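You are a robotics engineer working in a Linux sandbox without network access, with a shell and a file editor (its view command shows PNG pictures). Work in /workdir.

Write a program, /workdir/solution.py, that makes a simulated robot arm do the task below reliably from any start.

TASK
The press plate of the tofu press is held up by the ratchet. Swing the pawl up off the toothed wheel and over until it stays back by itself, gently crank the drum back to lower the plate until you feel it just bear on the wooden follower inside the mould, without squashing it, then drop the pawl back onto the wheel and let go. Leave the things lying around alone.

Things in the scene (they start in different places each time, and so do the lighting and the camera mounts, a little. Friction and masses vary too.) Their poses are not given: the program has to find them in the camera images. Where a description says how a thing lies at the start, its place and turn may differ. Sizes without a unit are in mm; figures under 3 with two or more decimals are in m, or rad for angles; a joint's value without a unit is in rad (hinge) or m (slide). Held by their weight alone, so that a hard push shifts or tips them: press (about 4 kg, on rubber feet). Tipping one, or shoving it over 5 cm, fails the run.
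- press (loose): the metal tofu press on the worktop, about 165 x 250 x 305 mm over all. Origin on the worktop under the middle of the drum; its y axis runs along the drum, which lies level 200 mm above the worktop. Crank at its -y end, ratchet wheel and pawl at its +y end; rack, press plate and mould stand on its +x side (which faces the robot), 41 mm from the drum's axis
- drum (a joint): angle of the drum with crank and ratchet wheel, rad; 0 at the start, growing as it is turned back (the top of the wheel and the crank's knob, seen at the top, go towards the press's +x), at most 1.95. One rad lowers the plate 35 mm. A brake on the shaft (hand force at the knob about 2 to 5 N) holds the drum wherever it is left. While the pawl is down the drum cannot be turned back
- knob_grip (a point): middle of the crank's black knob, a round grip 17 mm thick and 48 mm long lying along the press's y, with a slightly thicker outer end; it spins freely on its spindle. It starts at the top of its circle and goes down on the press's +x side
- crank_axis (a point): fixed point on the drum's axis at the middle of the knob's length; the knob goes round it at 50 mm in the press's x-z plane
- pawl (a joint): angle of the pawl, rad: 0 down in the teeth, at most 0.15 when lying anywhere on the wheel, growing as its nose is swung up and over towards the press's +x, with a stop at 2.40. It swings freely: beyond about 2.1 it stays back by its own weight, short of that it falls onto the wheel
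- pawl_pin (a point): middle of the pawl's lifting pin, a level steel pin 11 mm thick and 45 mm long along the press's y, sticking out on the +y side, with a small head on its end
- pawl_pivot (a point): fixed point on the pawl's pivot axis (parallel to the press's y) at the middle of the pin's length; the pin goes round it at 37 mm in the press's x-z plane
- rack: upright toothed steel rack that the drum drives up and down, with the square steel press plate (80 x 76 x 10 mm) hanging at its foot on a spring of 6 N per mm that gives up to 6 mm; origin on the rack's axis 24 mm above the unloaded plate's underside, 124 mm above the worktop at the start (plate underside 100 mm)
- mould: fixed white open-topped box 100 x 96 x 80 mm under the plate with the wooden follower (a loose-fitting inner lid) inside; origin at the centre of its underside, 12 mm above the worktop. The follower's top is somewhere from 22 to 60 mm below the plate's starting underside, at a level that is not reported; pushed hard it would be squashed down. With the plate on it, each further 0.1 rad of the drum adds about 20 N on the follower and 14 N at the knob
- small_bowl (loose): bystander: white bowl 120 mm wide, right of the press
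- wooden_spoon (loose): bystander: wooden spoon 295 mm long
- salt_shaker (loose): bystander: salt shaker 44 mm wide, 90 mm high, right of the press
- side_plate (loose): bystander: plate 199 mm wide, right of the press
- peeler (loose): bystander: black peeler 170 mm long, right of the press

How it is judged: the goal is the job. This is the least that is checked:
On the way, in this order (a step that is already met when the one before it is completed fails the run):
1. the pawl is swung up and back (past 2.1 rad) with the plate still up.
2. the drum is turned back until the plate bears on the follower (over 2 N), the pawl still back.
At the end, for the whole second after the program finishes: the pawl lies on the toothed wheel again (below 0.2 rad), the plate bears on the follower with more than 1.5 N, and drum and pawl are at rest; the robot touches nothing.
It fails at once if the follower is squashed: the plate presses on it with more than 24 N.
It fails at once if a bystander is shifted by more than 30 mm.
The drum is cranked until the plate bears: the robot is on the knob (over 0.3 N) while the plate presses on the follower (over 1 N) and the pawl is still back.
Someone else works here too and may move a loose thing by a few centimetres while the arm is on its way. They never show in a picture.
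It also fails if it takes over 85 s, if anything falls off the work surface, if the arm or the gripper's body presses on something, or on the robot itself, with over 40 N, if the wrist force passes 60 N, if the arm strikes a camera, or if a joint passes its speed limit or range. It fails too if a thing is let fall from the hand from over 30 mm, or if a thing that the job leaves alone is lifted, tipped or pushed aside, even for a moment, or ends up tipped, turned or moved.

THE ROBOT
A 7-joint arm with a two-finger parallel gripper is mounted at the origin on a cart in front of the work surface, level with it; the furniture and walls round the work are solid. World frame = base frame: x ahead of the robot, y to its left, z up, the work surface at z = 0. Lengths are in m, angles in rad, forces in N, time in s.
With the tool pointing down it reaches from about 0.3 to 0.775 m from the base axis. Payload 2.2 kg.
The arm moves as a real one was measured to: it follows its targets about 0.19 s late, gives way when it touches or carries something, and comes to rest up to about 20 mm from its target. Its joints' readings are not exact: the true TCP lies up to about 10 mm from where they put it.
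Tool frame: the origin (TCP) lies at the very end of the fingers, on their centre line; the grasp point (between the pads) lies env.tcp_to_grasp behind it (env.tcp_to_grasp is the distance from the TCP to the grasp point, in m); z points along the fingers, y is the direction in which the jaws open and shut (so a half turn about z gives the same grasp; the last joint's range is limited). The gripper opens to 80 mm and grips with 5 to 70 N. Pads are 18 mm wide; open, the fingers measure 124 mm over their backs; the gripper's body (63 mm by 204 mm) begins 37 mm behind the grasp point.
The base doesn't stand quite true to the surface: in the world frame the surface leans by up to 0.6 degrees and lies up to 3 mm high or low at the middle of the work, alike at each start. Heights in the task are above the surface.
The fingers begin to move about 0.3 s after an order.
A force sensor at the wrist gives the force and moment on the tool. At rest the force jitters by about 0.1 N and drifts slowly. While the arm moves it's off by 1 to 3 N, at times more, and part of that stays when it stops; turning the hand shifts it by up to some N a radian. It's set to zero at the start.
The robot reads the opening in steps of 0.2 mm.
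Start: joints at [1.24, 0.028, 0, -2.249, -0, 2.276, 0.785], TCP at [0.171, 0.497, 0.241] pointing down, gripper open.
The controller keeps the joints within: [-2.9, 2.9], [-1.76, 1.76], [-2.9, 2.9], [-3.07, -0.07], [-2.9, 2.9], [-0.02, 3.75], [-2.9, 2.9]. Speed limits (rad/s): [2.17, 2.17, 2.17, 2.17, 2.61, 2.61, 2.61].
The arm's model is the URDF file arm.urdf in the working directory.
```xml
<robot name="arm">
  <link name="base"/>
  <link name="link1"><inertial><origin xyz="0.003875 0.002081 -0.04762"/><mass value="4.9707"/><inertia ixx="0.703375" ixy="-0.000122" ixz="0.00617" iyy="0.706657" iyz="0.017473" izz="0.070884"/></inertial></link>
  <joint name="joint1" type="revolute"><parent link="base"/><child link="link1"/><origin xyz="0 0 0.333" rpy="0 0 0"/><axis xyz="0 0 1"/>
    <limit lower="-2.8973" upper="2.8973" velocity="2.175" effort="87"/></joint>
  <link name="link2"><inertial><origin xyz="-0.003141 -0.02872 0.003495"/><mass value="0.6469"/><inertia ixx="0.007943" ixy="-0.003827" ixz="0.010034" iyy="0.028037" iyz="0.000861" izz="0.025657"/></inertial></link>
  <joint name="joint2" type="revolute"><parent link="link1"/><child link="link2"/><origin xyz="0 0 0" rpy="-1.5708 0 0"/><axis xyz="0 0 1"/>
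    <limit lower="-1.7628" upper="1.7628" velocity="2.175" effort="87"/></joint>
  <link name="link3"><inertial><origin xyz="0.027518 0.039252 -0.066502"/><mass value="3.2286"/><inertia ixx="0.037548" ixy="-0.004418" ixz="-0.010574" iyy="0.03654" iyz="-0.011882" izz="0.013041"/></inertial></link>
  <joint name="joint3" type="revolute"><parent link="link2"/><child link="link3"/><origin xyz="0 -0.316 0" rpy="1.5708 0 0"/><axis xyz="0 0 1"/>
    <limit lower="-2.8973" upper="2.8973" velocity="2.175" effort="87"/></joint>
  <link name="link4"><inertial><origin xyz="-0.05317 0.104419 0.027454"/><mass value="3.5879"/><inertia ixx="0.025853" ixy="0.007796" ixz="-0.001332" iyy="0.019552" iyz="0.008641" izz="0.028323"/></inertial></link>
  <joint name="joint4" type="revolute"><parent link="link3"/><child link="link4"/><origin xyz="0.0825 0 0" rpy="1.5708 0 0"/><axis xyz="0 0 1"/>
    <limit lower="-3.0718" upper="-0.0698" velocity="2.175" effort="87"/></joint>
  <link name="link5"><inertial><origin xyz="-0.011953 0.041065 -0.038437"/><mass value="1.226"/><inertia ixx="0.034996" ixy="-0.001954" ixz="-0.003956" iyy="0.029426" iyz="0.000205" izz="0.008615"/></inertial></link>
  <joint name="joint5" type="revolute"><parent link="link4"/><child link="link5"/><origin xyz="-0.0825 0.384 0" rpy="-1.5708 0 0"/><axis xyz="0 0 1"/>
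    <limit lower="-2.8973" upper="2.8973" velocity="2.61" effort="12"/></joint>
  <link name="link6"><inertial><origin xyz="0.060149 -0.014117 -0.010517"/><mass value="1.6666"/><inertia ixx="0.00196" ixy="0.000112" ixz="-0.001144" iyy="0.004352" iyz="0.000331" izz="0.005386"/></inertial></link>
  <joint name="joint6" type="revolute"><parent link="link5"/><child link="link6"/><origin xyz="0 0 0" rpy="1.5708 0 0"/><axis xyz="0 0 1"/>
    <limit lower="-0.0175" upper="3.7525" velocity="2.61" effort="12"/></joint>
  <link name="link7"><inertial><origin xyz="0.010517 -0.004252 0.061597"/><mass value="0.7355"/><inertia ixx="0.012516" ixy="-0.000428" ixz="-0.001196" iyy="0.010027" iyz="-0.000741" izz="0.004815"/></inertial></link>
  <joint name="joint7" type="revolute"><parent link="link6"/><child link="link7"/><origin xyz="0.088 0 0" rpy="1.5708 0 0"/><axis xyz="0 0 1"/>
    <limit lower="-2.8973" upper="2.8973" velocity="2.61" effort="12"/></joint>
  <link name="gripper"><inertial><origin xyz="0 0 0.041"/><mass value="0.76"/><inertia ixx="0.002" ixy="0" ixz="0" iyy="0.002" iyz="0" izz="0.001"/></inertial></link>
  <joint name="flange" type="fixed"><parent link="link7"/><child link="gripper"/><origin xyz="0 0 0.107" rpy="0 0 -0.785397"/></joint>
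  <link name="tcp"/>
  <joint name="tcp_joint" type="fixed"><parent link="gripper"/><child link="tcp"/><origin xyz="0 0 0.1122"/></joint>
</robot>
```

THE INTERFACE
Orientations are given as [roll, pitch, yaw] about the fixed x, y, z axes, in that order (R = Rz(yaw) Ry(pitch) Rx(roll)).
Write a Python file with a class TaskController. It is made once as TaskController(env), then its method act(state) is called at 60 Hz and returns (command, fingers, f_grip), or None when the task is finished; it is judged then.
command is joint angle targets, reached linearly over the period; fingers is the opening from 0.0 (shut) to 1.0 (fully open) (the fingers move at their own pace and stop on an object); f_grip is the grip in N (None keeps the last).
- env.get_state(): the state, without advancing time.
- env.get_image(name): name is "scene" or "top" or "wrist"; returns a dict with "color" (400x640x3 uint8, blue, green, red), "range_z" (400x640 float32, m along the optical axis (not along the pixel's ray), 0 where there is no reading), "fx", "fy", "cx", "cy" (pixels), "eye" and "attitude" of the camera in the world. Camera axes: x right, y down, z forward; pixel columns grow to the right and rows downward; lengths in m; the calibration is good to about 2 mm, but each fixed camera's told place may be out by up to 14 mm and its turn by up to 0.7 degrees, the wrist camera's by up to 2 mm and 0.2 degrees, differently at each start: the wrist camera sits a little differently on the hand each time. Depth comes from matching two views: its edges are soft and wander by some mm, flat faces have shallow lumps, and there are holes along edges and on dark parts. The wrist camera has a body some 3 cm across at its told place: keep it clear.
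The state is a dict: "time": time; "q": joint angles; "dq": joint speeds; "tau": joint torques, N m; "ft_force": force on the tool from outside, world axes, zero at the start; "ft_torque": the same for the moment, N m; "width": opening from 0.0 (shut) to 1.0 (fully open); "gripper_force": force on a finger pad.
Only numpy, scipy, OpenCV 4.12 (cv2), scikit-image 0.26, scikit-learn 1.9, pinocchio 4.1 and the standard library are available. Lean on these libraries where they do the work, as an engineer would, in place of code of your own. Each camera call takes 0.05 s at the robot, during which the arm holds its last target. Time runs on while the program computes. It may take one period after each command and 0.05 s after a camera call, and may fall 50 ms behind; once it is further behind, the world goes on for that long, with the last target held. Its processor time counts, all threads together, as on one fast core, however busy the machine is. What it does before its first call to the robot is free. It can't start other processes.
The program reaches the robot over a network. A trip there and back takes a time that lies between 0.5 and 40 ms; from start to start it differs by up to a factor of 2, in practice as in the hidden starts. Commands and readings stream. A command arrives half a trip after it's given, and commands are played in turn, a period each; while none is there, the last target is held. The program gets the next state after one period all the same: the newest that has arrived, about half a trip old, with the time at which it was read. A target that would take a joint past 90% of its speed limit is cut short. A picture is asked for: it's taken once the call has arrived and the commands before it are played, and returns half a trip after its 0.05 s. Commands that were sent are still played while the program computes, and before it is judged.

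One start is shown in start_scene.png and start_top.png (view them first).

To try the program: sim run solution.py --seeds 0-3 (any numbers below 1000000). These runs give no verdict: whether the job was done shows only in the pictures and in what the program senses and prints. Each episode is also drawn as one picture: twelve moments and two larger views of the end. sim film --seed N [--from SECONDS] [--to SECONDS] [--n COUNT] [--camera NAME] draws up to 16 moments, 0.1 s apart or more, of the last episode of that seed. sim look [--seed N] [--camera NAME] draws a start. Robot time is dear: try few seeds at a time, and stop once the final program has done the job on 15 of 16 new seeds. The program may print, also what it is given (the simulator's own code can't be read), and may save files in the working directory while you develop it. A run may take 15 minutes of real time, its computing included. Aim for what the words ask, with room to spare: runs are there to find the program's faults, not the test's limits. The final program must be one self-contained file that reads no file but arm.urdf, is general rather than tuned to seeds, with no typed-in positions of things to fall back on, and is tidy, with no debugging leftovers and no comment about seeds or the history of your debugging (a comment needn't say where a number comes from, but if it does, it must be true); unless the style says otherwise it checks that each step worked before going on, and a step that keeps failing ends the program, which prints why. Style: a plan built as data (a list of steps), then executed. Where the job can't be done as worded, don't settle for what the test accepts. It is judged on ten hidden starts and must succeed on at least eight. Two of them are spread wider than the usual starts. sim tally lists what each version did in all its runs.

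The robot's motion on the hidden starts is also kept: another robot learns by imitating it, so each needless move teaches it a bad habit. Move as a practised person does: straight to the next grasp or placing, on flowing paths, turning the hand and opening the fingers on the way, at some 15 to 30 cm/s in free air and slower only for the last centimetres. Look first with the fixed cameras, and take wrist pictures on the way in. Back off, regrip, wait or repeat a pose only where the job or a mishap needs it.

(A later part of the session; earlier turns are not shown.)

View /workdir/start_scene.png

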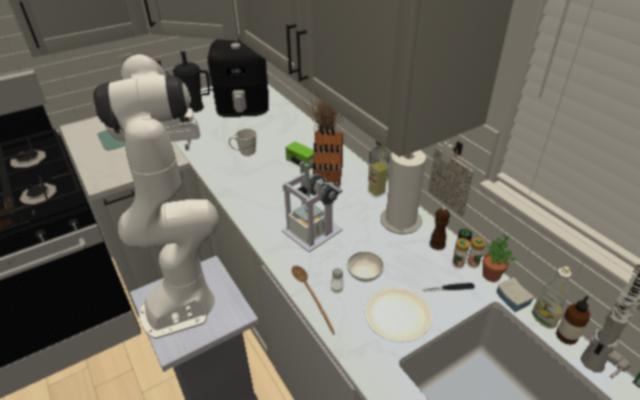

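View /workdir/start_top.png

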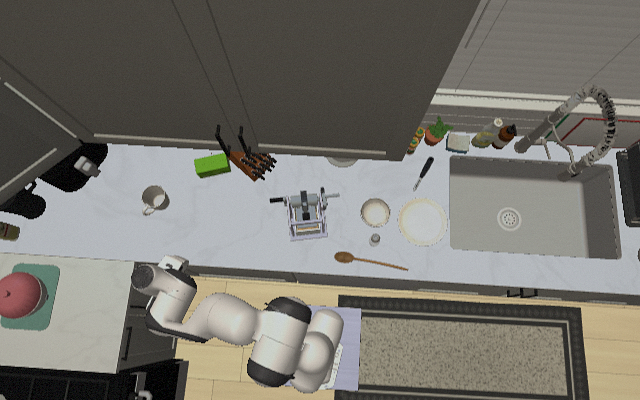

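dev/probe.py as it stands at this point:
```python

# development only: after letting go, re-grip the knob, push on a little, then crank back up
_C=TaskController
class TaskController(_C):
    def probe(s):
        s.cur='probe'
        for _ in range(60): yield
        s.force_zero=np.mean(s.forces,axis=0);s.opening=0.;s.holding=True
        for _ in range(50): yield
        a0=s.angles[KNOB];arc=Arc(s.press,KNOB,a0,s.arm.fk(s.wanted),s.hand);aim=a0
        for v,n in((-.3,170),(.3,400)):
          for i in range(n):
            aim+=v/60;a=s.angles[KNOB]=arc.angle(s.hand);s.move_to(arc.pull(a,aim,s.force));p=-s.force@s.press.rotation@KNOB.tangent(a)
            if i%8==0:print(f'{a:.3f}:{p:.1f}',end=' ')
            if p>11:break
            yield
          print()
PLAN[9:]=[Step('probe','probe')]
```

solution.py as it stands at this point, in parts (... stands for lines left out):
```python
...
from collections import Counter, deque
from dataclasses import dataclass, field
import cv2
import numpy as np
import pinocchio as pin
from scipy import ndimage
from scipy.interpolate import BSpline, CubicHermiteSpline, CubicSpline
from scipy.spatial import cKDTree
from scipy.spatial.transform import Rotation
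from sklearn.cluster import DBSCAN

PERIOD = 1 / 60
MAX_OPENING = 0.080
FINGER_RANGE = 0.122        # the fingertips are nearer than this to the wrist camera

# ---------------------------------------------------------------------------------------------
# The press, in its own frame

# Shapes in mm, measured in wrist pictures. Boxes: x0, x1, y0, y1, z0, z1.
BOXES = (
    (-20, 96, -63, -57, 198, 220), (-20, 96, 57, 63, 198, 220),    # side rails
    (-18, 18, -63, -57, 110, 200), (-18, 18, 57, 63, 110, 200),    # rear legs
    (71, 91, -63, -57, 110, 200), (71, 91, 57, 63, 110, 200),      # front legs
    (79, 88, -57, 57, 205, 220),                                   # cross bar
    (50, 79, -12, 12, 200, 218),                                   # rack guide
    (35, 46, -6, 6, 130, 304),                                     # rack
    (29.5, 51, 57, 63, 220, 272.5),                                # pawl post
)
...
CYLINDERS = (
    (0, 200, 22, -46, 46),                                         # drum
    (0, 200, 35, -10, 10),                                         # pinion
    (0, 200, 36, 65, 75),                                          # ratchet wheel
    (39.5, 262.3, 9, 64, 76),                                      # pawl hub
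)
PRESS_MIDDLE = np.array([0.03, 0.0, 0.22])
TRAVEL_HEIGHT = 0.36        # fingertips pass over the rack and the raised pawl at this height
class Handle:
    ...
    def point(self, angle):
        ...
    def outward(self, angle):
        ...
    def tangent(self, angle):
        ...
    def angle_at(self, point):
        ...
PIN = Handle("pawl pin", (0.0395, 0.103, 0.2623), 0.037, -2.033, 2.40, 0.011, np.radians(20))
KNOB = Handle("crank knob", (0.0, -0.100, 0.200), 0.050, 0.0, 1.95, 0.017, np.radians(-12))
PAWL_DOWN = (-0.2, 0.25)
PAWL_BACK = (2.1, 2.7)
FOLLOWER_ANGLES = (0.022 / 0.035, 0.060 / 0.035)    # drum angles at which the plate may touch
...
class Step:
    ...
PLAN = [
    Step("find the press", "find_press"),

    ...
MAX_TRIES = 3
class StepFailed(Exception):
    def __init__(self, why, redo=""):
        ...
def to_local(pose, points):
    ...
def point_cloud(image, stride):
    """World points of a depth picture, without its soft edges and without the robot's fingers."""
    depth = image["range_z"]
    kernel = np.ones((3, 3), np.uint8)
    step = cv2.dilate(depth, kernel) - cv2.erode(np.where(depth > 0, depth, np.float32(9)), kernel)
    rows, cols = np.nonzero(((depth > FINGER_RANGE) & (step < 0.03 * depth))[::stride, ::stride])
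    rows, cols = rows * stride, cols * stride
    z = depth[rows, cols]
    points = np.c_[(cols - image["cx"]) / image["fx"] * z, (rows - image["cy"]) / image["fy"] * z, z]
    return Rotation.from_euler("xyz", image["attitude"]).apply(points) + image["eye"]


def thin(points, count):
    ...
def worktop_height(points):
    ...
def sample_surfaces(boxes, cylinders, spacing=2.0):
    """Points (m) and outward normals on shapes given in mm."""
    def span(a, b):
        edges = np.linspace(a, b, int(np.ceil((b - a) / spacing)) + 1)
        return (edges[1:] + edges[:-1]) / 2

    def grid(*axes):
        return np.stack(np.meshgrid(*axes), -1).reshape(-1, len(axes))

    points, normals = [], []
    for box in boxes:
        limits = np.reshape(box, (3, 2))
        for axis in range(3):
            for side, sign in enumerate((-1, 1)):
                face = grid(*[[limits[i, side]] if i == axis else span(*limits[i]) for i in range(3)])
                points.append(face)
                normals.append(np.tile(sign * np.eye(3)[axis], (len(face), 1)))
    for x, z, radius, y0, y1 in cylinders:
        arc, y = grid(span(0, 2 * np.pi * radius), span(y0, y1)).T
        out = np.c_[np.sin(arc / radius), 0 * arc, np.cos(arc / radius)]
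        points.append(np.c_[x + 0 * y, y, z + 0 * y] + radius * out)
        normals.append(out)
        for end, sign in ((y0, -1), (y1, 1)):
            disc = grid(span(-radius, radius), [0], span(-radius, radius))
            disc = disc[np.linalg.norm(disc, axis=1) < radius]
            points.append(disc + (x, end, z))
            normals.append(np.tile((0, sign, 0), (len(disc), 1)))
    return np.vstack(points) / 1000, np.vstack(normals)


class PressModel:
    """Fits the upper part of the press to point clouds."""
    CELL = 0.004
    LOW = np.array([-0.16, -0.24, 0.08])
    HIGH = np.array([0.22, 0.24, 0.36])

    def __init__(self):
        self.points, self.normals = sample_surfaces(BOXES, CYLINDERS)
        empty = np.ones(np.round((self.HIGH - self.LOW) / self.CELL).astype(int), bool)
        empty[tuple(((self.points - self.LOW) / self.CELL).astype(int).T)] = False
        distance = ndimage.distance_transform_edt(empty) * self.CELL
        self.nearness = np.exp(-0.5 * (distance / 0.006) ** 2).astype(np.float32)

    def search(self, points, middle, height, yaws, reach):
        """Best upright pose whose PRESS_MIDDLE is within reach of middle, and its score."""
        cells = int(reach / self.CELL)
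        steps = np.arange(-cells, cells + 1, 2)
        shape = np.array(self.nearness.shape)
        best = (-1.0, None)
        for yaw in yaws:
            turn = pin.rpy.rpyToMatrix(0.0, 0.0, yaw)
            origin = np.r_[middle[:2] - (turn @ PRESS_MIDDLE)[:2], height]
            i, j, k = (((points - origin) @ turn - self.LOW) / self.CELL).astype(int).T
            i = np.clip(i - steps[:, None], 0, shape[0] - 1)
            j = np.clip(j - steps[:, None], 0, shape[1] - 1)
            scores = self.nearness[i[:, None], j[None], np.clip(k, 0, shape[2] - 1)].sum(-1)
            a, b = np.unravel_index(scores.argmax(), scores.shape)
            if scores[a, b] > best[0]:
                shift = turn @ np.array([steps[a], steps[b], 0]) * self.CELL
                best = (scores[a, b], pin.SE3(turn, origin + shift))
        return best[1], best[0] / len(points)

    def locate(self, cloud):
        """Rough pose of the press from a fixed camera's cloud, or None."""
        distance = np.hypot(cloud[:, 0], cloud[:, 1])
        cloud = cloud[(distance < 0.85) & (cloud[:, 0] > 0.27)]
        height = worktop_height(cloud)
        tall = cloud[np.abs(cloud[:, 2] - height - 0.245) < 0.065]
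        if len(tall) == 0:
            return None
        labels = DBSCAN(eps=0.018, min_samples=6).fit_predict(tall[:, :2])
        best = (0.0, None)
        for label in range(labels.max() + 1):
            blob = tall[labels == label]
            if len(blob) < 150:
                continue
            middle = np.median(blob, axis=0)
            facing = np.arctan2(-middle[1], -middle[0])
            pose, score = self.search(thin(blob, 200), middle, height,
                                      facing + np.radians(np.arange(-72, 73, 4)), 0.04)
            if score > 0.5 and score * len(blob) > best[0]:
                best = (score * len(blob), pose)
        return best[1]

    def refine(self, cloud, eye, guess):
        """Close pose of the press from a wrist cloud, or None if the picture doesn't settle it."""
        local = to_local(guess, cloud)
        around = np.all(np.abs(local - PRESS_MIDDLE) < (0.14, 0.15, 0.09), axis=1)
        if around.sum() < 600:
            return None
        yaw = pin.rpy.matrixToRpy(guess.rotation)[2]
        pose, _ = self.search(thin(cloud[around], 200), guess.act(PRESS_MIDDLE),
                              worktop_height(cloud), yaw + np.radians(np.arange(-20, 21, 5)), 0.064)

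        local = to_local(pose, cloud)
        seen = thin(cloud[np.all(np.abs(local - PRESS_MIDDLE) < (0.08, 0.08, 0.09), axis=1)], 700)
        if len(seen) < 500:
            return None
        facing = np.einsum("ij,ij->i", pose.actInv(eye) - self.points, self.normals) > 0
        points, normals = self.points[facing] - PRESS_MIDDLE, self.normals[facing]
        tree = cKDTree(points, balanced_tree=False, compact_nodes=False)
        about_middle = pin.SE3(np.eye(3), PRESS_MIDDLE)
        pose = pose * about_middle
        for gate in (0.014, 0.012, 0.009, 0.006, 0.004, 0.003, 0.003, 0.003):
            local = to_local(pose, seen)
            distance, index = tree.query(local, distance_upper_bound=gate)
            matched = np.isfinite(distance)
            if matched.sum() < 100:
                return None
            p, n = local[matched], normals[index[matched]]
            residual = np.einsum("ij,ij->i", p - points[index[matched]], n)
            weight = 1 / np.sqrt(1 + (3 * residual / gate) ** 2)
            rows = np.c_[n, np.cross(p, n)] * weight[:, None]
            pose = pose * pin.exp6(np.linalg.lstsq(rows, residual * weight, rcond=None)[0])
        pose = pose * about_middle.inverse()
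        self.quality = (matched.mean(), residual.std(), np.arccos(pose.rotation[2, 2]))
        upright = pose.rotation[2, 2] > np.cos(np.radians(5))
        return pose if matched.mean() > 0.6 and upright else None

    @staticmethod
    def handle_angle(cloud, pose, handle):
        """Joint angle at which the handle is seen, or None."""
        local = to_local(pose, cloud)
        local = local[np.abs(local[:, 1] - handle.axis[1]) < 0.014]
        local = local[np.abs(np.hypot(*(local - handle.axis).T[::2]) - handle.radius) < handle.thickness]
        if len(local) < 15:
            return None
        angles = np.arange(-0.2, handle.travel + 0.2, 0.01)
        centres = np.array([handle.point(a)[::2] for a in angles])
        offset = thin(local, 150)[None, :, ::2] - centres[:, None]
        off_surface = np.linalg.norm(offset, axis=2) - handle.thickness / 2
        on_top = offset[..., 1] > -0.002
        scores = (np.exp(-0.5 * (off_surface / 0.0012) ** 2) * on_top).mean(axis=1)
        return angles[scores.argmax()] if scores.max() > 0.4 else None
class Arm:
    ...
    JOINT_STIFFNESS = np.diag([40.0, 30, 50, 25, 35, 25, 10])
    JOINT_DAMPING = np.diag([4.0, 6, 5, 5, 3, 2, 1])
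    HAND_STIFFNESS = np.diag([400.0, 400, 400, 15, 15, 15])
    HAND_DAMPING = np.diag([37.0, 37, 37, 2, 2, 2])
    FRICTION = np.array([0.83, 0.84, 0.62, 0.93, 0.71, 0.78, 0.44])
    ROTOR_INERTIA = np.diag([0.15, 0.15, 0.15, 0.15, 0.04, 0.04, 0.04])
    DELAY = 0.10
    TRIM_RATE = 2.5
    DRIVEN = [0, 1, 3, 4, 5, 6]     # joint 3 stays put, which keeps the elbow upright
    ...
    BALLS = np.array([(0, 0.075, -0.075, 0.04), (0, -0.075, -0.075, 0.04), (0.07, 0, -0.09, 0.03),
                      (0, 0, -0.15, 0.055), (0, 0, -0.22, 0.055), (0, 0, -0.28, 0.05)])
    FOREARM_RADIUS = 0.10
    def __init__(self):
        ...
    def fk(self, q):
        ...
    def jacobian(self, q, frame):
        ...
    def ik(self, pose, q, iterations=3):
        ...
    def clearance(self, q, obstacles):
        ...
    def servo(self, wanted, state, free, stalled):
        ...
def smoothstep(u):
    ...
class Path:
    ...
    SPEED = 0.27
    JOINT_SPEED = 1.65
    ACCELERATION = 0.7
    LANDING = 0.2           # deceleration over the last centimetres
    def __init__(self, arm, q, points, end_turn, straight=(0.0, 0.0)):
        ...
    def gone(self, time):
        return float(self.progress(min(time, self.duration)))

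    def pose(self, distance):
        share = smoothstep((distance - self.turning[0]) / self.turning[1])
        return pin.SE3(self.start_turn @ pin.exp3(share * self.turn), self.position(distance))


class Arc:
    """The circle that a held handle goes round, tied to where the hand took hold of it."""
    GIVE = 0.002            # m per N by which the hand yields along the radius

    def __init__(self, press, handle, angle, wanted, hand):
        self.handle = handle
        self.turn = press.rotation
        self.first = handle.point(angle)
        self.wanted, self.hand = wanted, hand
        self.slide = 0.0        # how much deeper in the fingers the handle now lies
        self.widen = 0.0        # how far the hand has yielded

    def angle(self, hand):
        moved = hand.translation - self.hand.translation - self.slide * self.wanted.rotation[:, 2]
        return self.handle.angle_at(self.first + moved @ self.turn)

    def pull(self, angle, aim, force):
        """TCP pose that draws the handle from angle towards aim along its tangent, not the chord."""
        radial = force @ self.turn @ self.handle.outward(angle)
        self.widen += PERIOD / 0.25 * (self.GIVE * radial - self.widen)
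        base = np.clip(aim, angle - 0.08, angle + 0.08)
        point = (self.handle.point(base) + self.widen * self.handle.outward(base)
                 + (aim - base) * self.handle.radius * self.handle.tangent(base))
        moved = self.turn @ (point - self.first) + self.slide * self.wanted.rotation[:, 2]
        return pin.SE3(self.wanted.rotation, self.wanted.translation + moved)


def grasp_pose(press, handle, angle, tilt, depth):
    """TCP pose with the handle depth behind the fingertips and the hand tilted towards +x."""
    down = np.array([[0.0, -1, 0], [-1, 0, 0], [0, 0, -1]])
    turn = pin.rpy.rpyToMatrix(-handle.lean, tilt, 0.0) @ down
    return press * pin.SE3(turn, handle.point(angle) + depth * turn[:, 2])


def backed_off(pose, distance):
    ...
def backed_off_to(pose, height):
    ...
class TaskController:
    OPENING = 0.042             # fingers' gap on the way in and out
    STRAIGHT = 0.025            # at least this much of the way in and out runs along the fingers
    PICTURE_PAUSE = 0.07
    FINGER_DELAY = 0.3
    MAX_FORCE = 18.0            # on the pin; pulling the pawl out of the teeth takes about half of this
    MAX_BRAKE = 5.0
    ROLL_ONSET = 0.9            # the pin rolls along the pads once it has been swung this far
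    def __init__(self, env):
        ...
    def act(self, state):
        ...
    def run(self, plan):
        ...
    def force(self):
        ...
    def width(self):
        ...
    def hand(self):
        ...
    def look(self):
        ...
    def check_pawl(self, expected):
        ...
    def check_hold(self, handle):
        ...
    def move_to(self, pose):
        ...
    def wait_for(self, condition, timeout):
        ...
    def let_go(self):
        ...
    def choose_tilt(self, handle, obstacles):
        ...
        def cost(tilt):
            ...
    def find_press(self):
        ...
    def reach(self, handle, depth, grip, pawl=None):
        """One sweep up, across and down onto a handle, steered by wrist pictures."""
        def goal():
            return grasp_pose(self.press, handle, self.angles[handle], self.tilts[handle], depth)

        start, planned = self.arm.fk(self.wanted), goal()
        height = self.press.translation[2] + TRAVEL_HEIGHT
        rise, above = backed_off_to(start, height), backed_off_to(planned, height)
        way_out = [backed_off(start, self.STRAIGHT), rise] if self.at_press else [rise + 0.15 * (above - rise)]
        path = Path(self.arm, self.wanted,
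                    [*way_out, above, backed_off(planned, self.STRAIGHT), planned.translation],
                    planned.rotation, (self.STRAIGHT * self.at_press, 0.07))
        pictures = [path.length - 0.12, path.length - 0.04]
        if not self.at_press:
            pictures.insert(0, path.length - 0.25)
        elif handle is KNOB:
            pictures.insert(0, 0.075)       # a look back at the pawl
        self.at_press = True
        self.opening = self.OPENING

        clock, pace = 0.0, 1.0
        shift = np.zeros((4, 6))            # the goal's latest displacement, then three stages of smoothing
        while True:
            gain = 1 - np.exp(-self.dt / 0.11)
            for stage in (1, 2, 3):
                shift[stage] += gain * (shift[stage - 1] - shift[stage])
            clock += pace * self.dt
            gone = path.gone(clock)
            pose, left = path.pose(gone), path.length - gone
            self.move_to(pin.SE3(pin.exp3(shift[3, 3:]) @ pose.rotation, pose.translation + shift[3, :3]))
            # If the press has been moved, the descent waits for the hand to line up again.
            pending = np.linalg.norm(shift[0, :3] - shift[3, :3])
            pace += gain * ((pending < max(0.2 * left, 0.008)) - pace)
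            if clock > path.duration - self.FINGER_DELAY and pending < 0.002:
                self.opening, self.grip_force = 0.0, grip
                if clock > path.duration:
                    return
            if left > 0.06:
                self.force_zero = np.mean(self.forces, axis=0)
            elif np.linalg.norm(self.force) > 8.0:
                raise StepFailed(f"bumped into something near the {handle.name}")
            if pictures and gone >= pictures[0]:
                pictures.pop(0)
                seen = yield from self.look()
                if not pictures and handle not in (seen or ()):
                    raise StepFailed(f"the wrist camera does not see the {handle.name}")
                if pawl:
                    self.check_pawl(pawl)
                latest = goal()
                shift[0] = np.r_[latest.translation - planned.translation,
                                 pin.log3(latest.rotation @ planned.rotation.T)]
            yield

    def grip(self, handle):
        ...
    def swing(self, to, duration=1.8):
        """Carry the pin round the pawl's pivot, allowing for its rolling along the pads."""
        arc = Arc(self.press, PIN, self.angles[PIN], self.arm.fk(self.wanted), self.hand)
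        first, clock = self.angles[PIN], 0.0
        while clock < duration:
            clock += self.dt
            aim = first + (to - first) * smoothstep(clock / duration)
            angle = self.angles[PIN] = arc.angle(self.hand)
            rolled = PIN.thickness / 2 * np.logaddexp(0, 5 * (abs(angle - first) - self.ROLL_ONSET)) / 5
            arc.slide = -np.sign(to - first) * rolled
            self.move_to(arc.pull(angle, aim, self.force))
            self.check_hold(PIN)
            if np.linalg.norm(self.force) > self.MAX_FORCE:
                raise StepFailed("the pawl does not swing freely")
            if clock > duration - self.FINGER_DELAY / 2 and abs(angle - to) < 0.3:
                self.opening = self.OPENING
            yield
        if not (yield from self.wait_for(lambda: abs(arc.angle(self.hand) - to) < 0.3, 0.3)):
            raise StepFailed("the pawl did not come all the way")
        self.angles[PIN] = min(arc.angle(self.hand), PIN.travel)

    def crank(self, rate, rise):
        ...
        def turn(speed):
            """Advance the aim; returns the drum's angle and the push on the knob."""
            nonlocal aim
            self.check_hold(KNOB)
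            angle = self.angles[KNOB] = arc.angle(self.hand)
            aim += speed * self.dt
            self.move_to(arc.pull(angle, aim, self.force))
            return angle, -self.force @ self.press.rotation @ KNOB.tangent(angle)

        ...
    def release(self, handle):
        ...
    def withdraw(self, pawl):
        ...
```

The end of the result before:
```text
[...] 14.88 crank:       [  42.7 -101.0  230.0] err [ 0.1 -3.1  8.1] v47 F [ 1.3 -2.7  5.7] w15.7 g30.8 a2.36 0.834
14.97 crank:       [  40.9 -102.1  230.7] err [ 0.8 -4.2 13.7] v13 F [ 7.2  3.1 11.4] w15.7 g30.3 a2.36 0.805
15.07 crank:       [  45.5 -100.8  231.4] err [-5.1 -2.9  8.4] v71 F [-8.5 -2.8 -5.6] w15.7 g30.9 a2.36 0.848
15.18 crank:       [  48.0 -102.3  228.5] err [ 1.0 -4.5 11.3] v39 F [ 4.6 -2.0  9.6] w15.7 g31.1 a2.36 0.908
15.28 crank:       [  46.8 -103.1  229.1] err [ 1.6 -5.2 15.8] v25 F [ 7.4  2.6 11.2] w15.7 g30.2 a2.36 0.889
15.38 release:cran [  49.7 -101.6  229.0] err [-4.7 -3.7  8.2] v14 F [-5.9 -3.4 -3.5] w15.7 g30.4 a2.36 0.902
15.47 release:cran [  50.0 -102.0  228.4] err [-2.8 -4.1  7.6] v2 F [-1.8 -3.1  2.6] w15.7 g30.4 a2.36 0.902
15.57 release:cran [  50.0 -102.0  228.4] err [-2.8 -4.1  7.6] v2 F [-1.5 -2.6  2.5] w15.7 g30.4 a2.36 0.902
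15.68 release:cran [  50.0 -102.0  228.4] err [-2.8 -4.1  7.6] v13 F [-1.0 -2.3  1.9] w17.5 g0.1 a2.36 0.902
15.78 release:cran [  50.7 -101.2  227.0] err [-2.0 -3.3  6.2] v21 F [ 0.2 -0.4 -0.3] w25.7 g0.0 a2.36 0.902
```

```bash
cd /workdir; python - <<'E'
import sys,pickle;sys.path.insert(0,'.')
from solution import *
rows=[]
for k,idx in((2,(2,3)),(2,(9,10)),(1,(3,8))):
    log,looks,imgs=pickle.load(open(f'dev/log_{k}.pkl','rb'));r=[]
    for i in idx:
        im=imgs[i][2];c=im['color'].copy();c[im['range_z']<FINGER_RANGE,2]=255;r.append(c)
    rows.append(np.hstack(r))
cv2.imwrite('dev/a.png',np.vstack(rows))
E
```

View /workdir/dev/a.png

View /workdir/pics/film_12_1.png

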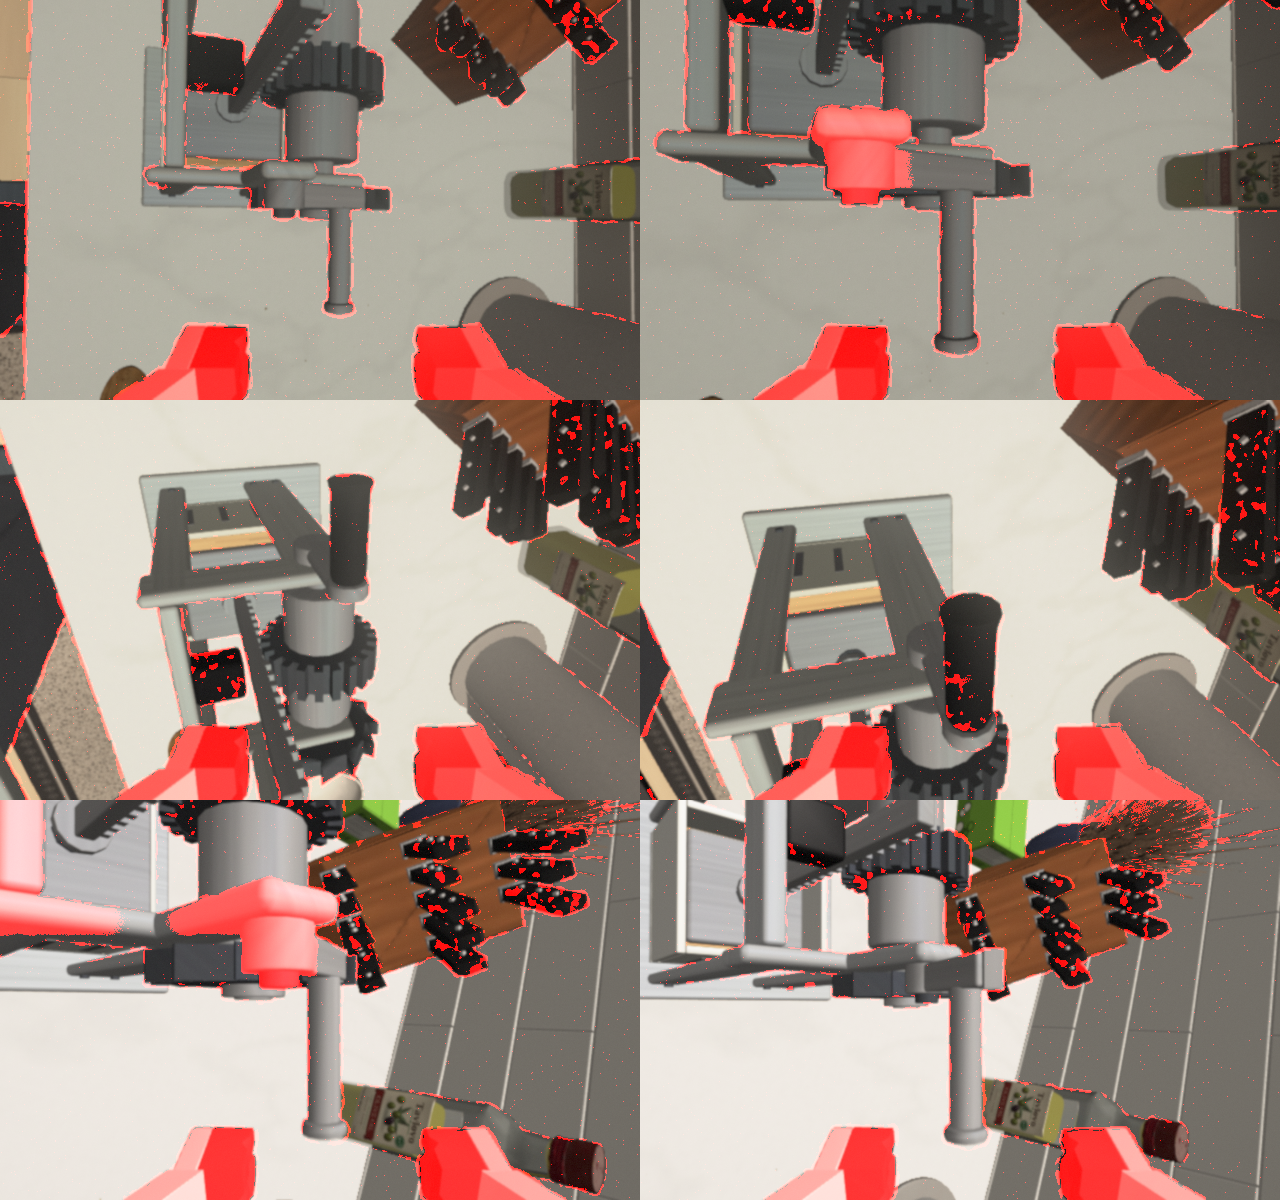

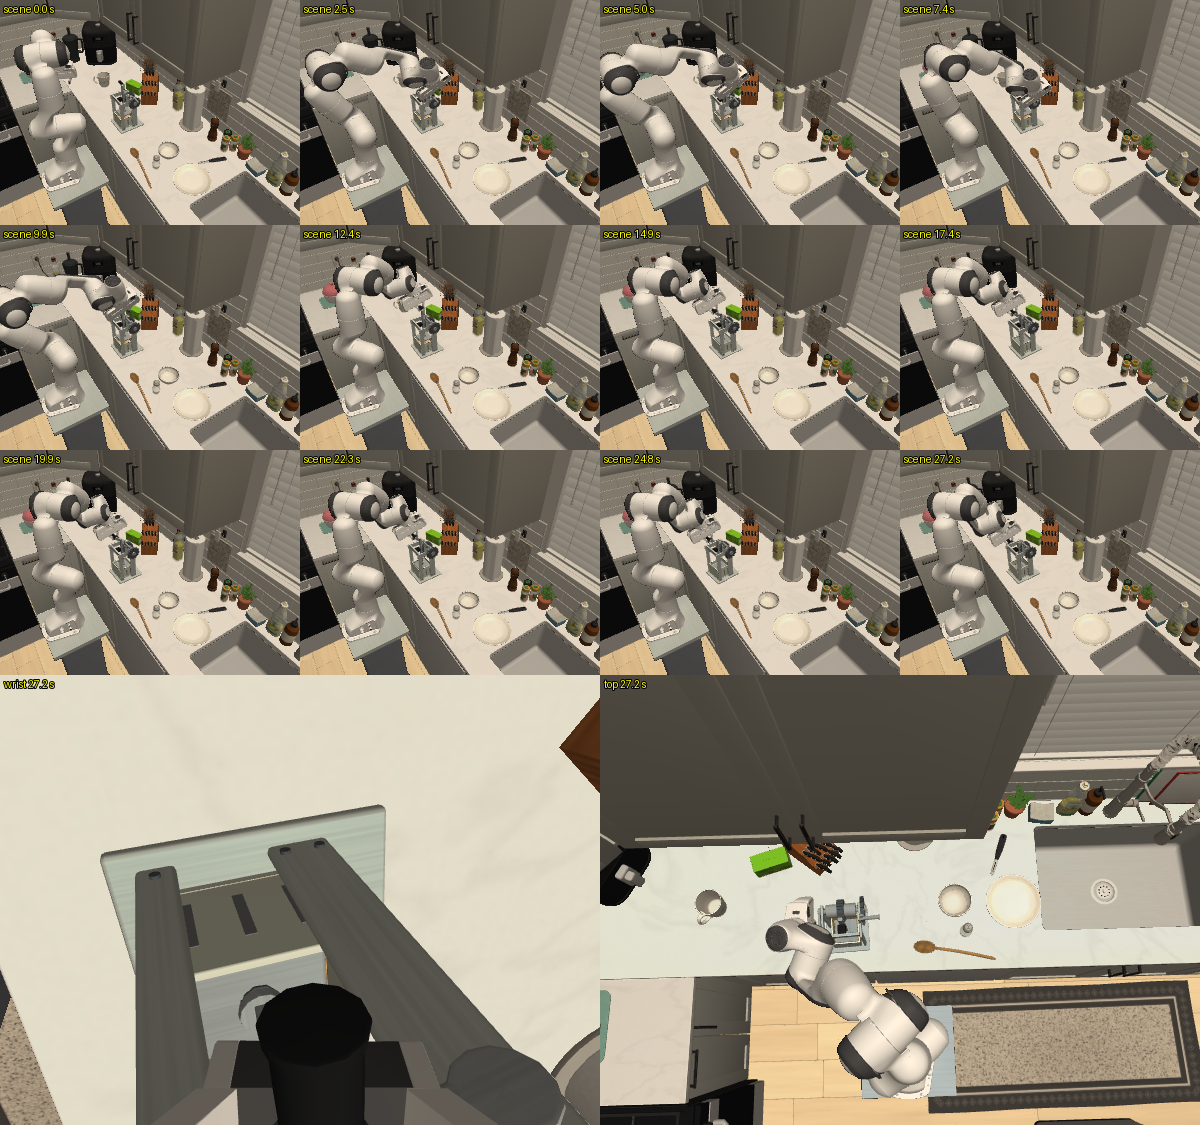

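```bash
cd /workdir; python - <<'E'
exec(open('dev/ed.py').read())
rep("FINGER_RANGE = 0.122        # the fingertips are nearer than this to the wrist camera\n","FINGER_RANGE, FINGER_ROW = 0.125, 290       # in wrist pictures the fingers are nearer and lower than this\n")
rep("    rows, cols = np.nonzero(((depth > FINGER_RANGE) & (step < 0.03 * depth))[::stride, ::stride])\n",
"    good = (depth > 0) & (step < 0.03 * depth)\n    good[FINGER_ROW:] &= depth[FINGER_ROW:] > FINGER_RANGE\n    rows, cols = np.nonzero(good[::stride, ::stride])\n")
between("    def refine(","    @staticmethod\n    def handle_angle",'''    def refine(self, cloud, eye, guess):
        """Close pose of the press from a wrist cloud, or None if the picture doesn't settle it."""
        def within(pose, half_size):
            return cloud[np.all(np.abs(to_local(pose, cloud) - PRESS_MIDDLE) < half_size, axis=1)]

        around = within(guess, (0.14, 0.15, 0.09))
        if len(around) < 600:
            return None
        yaws = pin.rpy.matrixToRpy(guess.rotation)[2] + np.radians(np.arange(-20, 21, 5))
        found, _ = self.search(thin(around, 200), guess.act(PRESS_MIDDLE), worktop_height(cloud), yaws, 0.064)
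        seen = thin(within(found, (0.08, 0.08, 0.09)), 600)
        if len(seen) < 500:
            return None
        facing = np.einsum("ij,ij->i", found.actInv(eye) - self.points, self.normals) > 0
        tree = cKDTree(self.points[facing] - PRESS_MIDDLE, balanced_tree=False, compact_nodes=False)
        fits = [self.align(seen, tree, self.normals[facing], start) for start in (guess, found)]
        score, pose = max(fits, key=lambda fit: fit[0])
        self.quality = [fit[0] for fit in fits] + [np.arccos(pose.rotation[2, 2])]
        upright = pose.rotation[2, 2] > np.cos(np.radians(5))
        return pose if score > 0.6 and upright else None

    @staticmethod
    def align(seen, tree, normals, pose):
        """Iterative closest point; returns the share of the points that fit, and the pose."""
        about_middle = pin.SE3(np.eye(3), PRESS_MIDDLE)
        pose = pose * about_middle
        for gate in (0.014, 0.012, 0.010, 0.008, 0.006, 0.005, 0.004, 0.004, 0.004, 0.004):
            local = to_local(pose, seen)
            distance, index = tree.query(local, distance_upper_bound=gate)
            matched = np.isfinite(distance)
            if matched.sum() < 100:
                return 0.0, pose
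            point, normal = local[matched], normals[index[matched]]
            offset = point - tree.data[index[matched]]
            # Sideways offsets count only beyond the sampling distance, that is, past a face's edge.
            sideways = offset - normal * np.sum(offset * normal, axis=1, keepdims=True)
            offset -= sideways / np.maximum(np.linalg.norm(sideways, axis=1, keepdims=True) / 0.0014, 1)
            gap = np.linalg.norm(offset, axis=1) + 1e-9
            direction = offset / gap[:, None]
            weight = 1 / np.sqrt(1 + (2 * gap / gate) ** 2)
            rows = np.c_[direction, np.cross(point, direction)] * weight[:, None]
            pose = pose * pin.exp6(np.linalg.lstsq(rows, gap * weight, rcond=None)[0])
        return np.sum(np.exp(-0.5 * (gap / 0.002) ** 2)) / len(seen), pose * about_middle.inverse()

''')
between("class Arc:","def grasp_pose",'''class Arc:
    """The circle that a held handle goes round, tied to where the hand took hold of it."""

    def __init__(self, press, handle, angle, wanted, hand):
        self.handle = handle
        self.turn = press.rotation
        self.first = handle.point(angle)
        self.wanted, self.hand = wanted, hand
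        fingers = wanted.rotation[:, 2] @ self.turn * (1, 0, 1)
        self.along_pads = fingers / np.linalg.norm(fingers)
        self.slide = 0.0        # how much deeper in the fingers the handle now lies

    def angle(self, hand):
        moved = (hand.translation - self.hand.translation) @ self.turn
        return self.handle.angle_at(self.first + moved - self.slide * self.along_pads)

    def pull(self, angle, aim, wide=0.0):
        """TCP pose that draws the handle from angle towards aim along its tangent, not the chord."""
        base = np.clip(aim, angle - 0.15, angle + 0.15)
        point = (self.handle.point(base) + wide * self.handle.outward(base)
                 + (aim - base) * self.handle.radius * self.handle.tangent(base))
        moved = point - self.first + self.slide * self.along_pads
        return pin.SE3(self.wanted.rotation, self.wanted.translation + self.turn @ moved)


''')
rep("            self.move_to(arc.pull(angle, aim, self.force))\n            self.check_hold(PIN)",
"""            # Swinging a little wide near the wheel keeps the pull out of the teeth off the pivot.
            wide = 0.006 * np.sin(np.pi * np.clip(aim / 1.3, 0, 1)) ** 2
            self.move_to(arc.pull(angle, aim, wide))
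            self.check_hold(PIN)""")
rep("arc.pull(angle, aim, self.force)","arc.pull(angle, aim)")
rep("path.length - 0.04]","path.length - 0.045]")
save()
E
sed -i 's/arc.pull(a,aim,s.force)/arc.pull(a,aim)/' dev/probe.py
cat > dev/t2.py <<'E'
import sys,pickle,time;sys.path.insert(0,'.')
from solution import *
np.set_printoptions(precision=2,suppress=True,linewidth=170)
m=PressModel();rng=np.random.default_rng(0)
for k in sys.argv[1:]:
    log,looks,imgs=pickle.load(open(f'dev/log_{k}.pkl','rb'));W=[i[2] for i in imgs if i[0]=='wrist']
    for im,l in zip(W,looks):
        g=pin.SE3(l[2]);out=[];none=0
        for j in range(7):
            a=.004 if j<3 else .04;gg=pin.SE3(pin.rpy.rpyToMatrix(0,0,rng.uniform(-1,1)*a*4)@g.rotation,g.translation+rng.uniform(-a,a,3)*(1,1,.2))
            t=time.time();cl=point_cloud(im,3);p=m.refine(cl,im['eye'],gg)
            if p is None: none+=1;continue
            an=[m.handle_angle(cl,p,h) for h in(PIN,KNOB)];t=time.time()-t
            h=KNOB if 'cran' in l[1] and an[1] is not None else PIN
            out.append(np.r_[p.act(h.point(0))*1e3,np.degrees(np.arctan2(-p.rotation[1,0],-p.rotation[0,0]))])
        out=np.array(out);print(k,l[1],f'{t*1e3:.0f}ms none {none}',np.median(out,0),'range',np.ptp(out,axis=0),np.array(m.quality),np.array(an,float))
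E
OMP_NUM_THREADS=1 python dev/t2.py 0 1 2
```

```text
0 reach:pawl 40ms none 0 [519.08  51.85 253.72   8.54] range [0.21 0.08 0.2  0.1 ] [0.24 0.87 0.03] [nan  0.]
0 reach:pawl 39ms none 0 [516.96  46.77 251.13   8.38] range [0.2  0.28 0.11 0.18] [0.3  0.88 0.03] [ 0. nan]
0 reach:pawl 37ms none 0 [514.61  46.51 249.01   8.16] range [0.79 0.3  0.23 0.81] [0.82 0.82 0.03] [ 0. nan]
0 reach:cran 38ms none 0 [515.1   46.25 249.34   8.11] range [0.48 0.32 0.23 0.43] [0.83 0.83 0.03] [2.36  nan]
0 reach:cran 34ms none 0 [495.82 255.9  255.98   8.85] range [0.4  0.06 0.27 0.17] [0.22 0.86 0.02] [nan  0.]
0 reach:cran 26ms none 0 [494.94 255.93 255.51   9.07] range [0.22 0.28 0.42 0.08] [0.   0.82 0.02] [nan  0.]
0 reach:pawl 34ms none 0 [517.72  49.16 252.46   8.55] range [0.09 0.11 0.06 0.03] [0.18 0.84 0.03] [2.39  nan]
0 reach:pawl 34ms none 0 [514.93  44.87 248.61   7.98] range [0.2  0.13 0.33 0.16] [0.17 0.83 0.03] [2.36  nan]
0 withdraw: 38ms none 0 [514.93  45.42 248.68   8.12] range [0.34 0.21 0.18 0.21] [0.44 0.84 0.03] [0.04  nan]
1 reach:pawl 41ms none 0 [545.61 104.59 250.27  24.62] range [0.31 0.38 0.39 0.24] [0.3  0.87 0.03] [0. 0.]
1 reach:pawl 42ms none 0 [541.68 100.74 244.18  23.97] range [0.24 0.12 0.3  0.1 ] [0.3  0.86 0.03] [-0.01   nan]
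1 reach:pawl 45ms none 0 [541.62 102.11 245.11  23.97] range [0.2  0.37 0.29 0.22] [0.25 0.88 0.03] [0.01  nan]
1 reach:cran 41ms none 0 [542.13 100.88 244.83  23.84] range [0.25 0.31 0.21 0.25] [0.83 0.83 0.03] [2.37  nan]
1 reach:cran 41ms none 0 [468.4  297.28 254.79  24.94] range [0.43 0.25 0.22 0.15] [0.36 0.87 0.03] [nan  0.]
1 reach:cran 37ms none 0 [467.61 297.95 254.57  25.22] range [0.23 0.08 0.3  0.08] [0.84 0.84 0.03] [nan  0.]
1 reach:pawl 38ms none 0 [544.12 101.36 247.55  24.09] range [0.2  0.17 0.33 0.12] [0.4  0.83 0.03] [2.37  nan]
1 reach:pawl 38ms none 0 [542.03 100.97 244.78  23.73] range [0.24 0.22 0.28 0.23] [0.13 0.83 0.03] [2.36  nan]
1 withdraw: 31ms none 0 [541.68 101.35 244.69  23.88] range [0.21 0.26 0.31 0.1 ] [0.   0.87 0.03] [0.13  nan]
2 reach:pawl 36ms none 0 [474.33  80.53 251.55   0.15] range [0.25 0.07 0.23 0.16] [0.33 0.87 0.03] [nan  0.]
2 reach:pawl 39ms none 0 [470.64  74.28 247.13   0.13] range [0.61 0.19 0.24 0.3 ] [0.84 0.84 0.03] [0.01  nan]
2 reach:pawl 36ms none 0 [469.38  75.7  246.67   0.25] range [0.34 0.18 0.33 0.26] [0.28 0.82 0.03] [0.01  nan]
2 reach:pawl 37ms none 0 [469.37  72.55 245.62  -0.15] range [0.14 0.1  0.27 0.12] [0.83 0.83 0.03] [-0.01   nan]
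2 reach:pawl 37ms none 0 [468.71  75.36 246.57  -0.18] range [0.37 0.28 0.38 0.2 ] [0.26 0.81 0.03] [ 0. nan]
2 reach:pawl 36ms none 0 [469.5   72.66 245.64  -0.11] range [0.22 0.2  0.19 0.26] [0.19 0.83 0.03] [ 0. nan]
2 reach:pawl 40ms none 0 [468.74  75.49 246.58  -0.05] range [0.36 0.28 0.41 0.27] [0.2  0.8  0.03] [ 0. nan]
2 reach:cran 43ms none 0 [468.67  74.01 247.29  -0.73] range [0.76 0.29 0.33 0.49] [0.17 0.86 0.03] [2.36  nan]
2 reach:cran 35ms none 0 [480.5  283.85 254.64   0.3 ] range [0.48 0.23 0.49 0.18] [0.   0.86 0.02] [nan  0.]
2 reach:cran 38ms none 0 [479.94 284.55 254.49   0.37] range [0.28 0.3  0.48 0.23] [0.16 0.84 0.02] [nan  0.]
```

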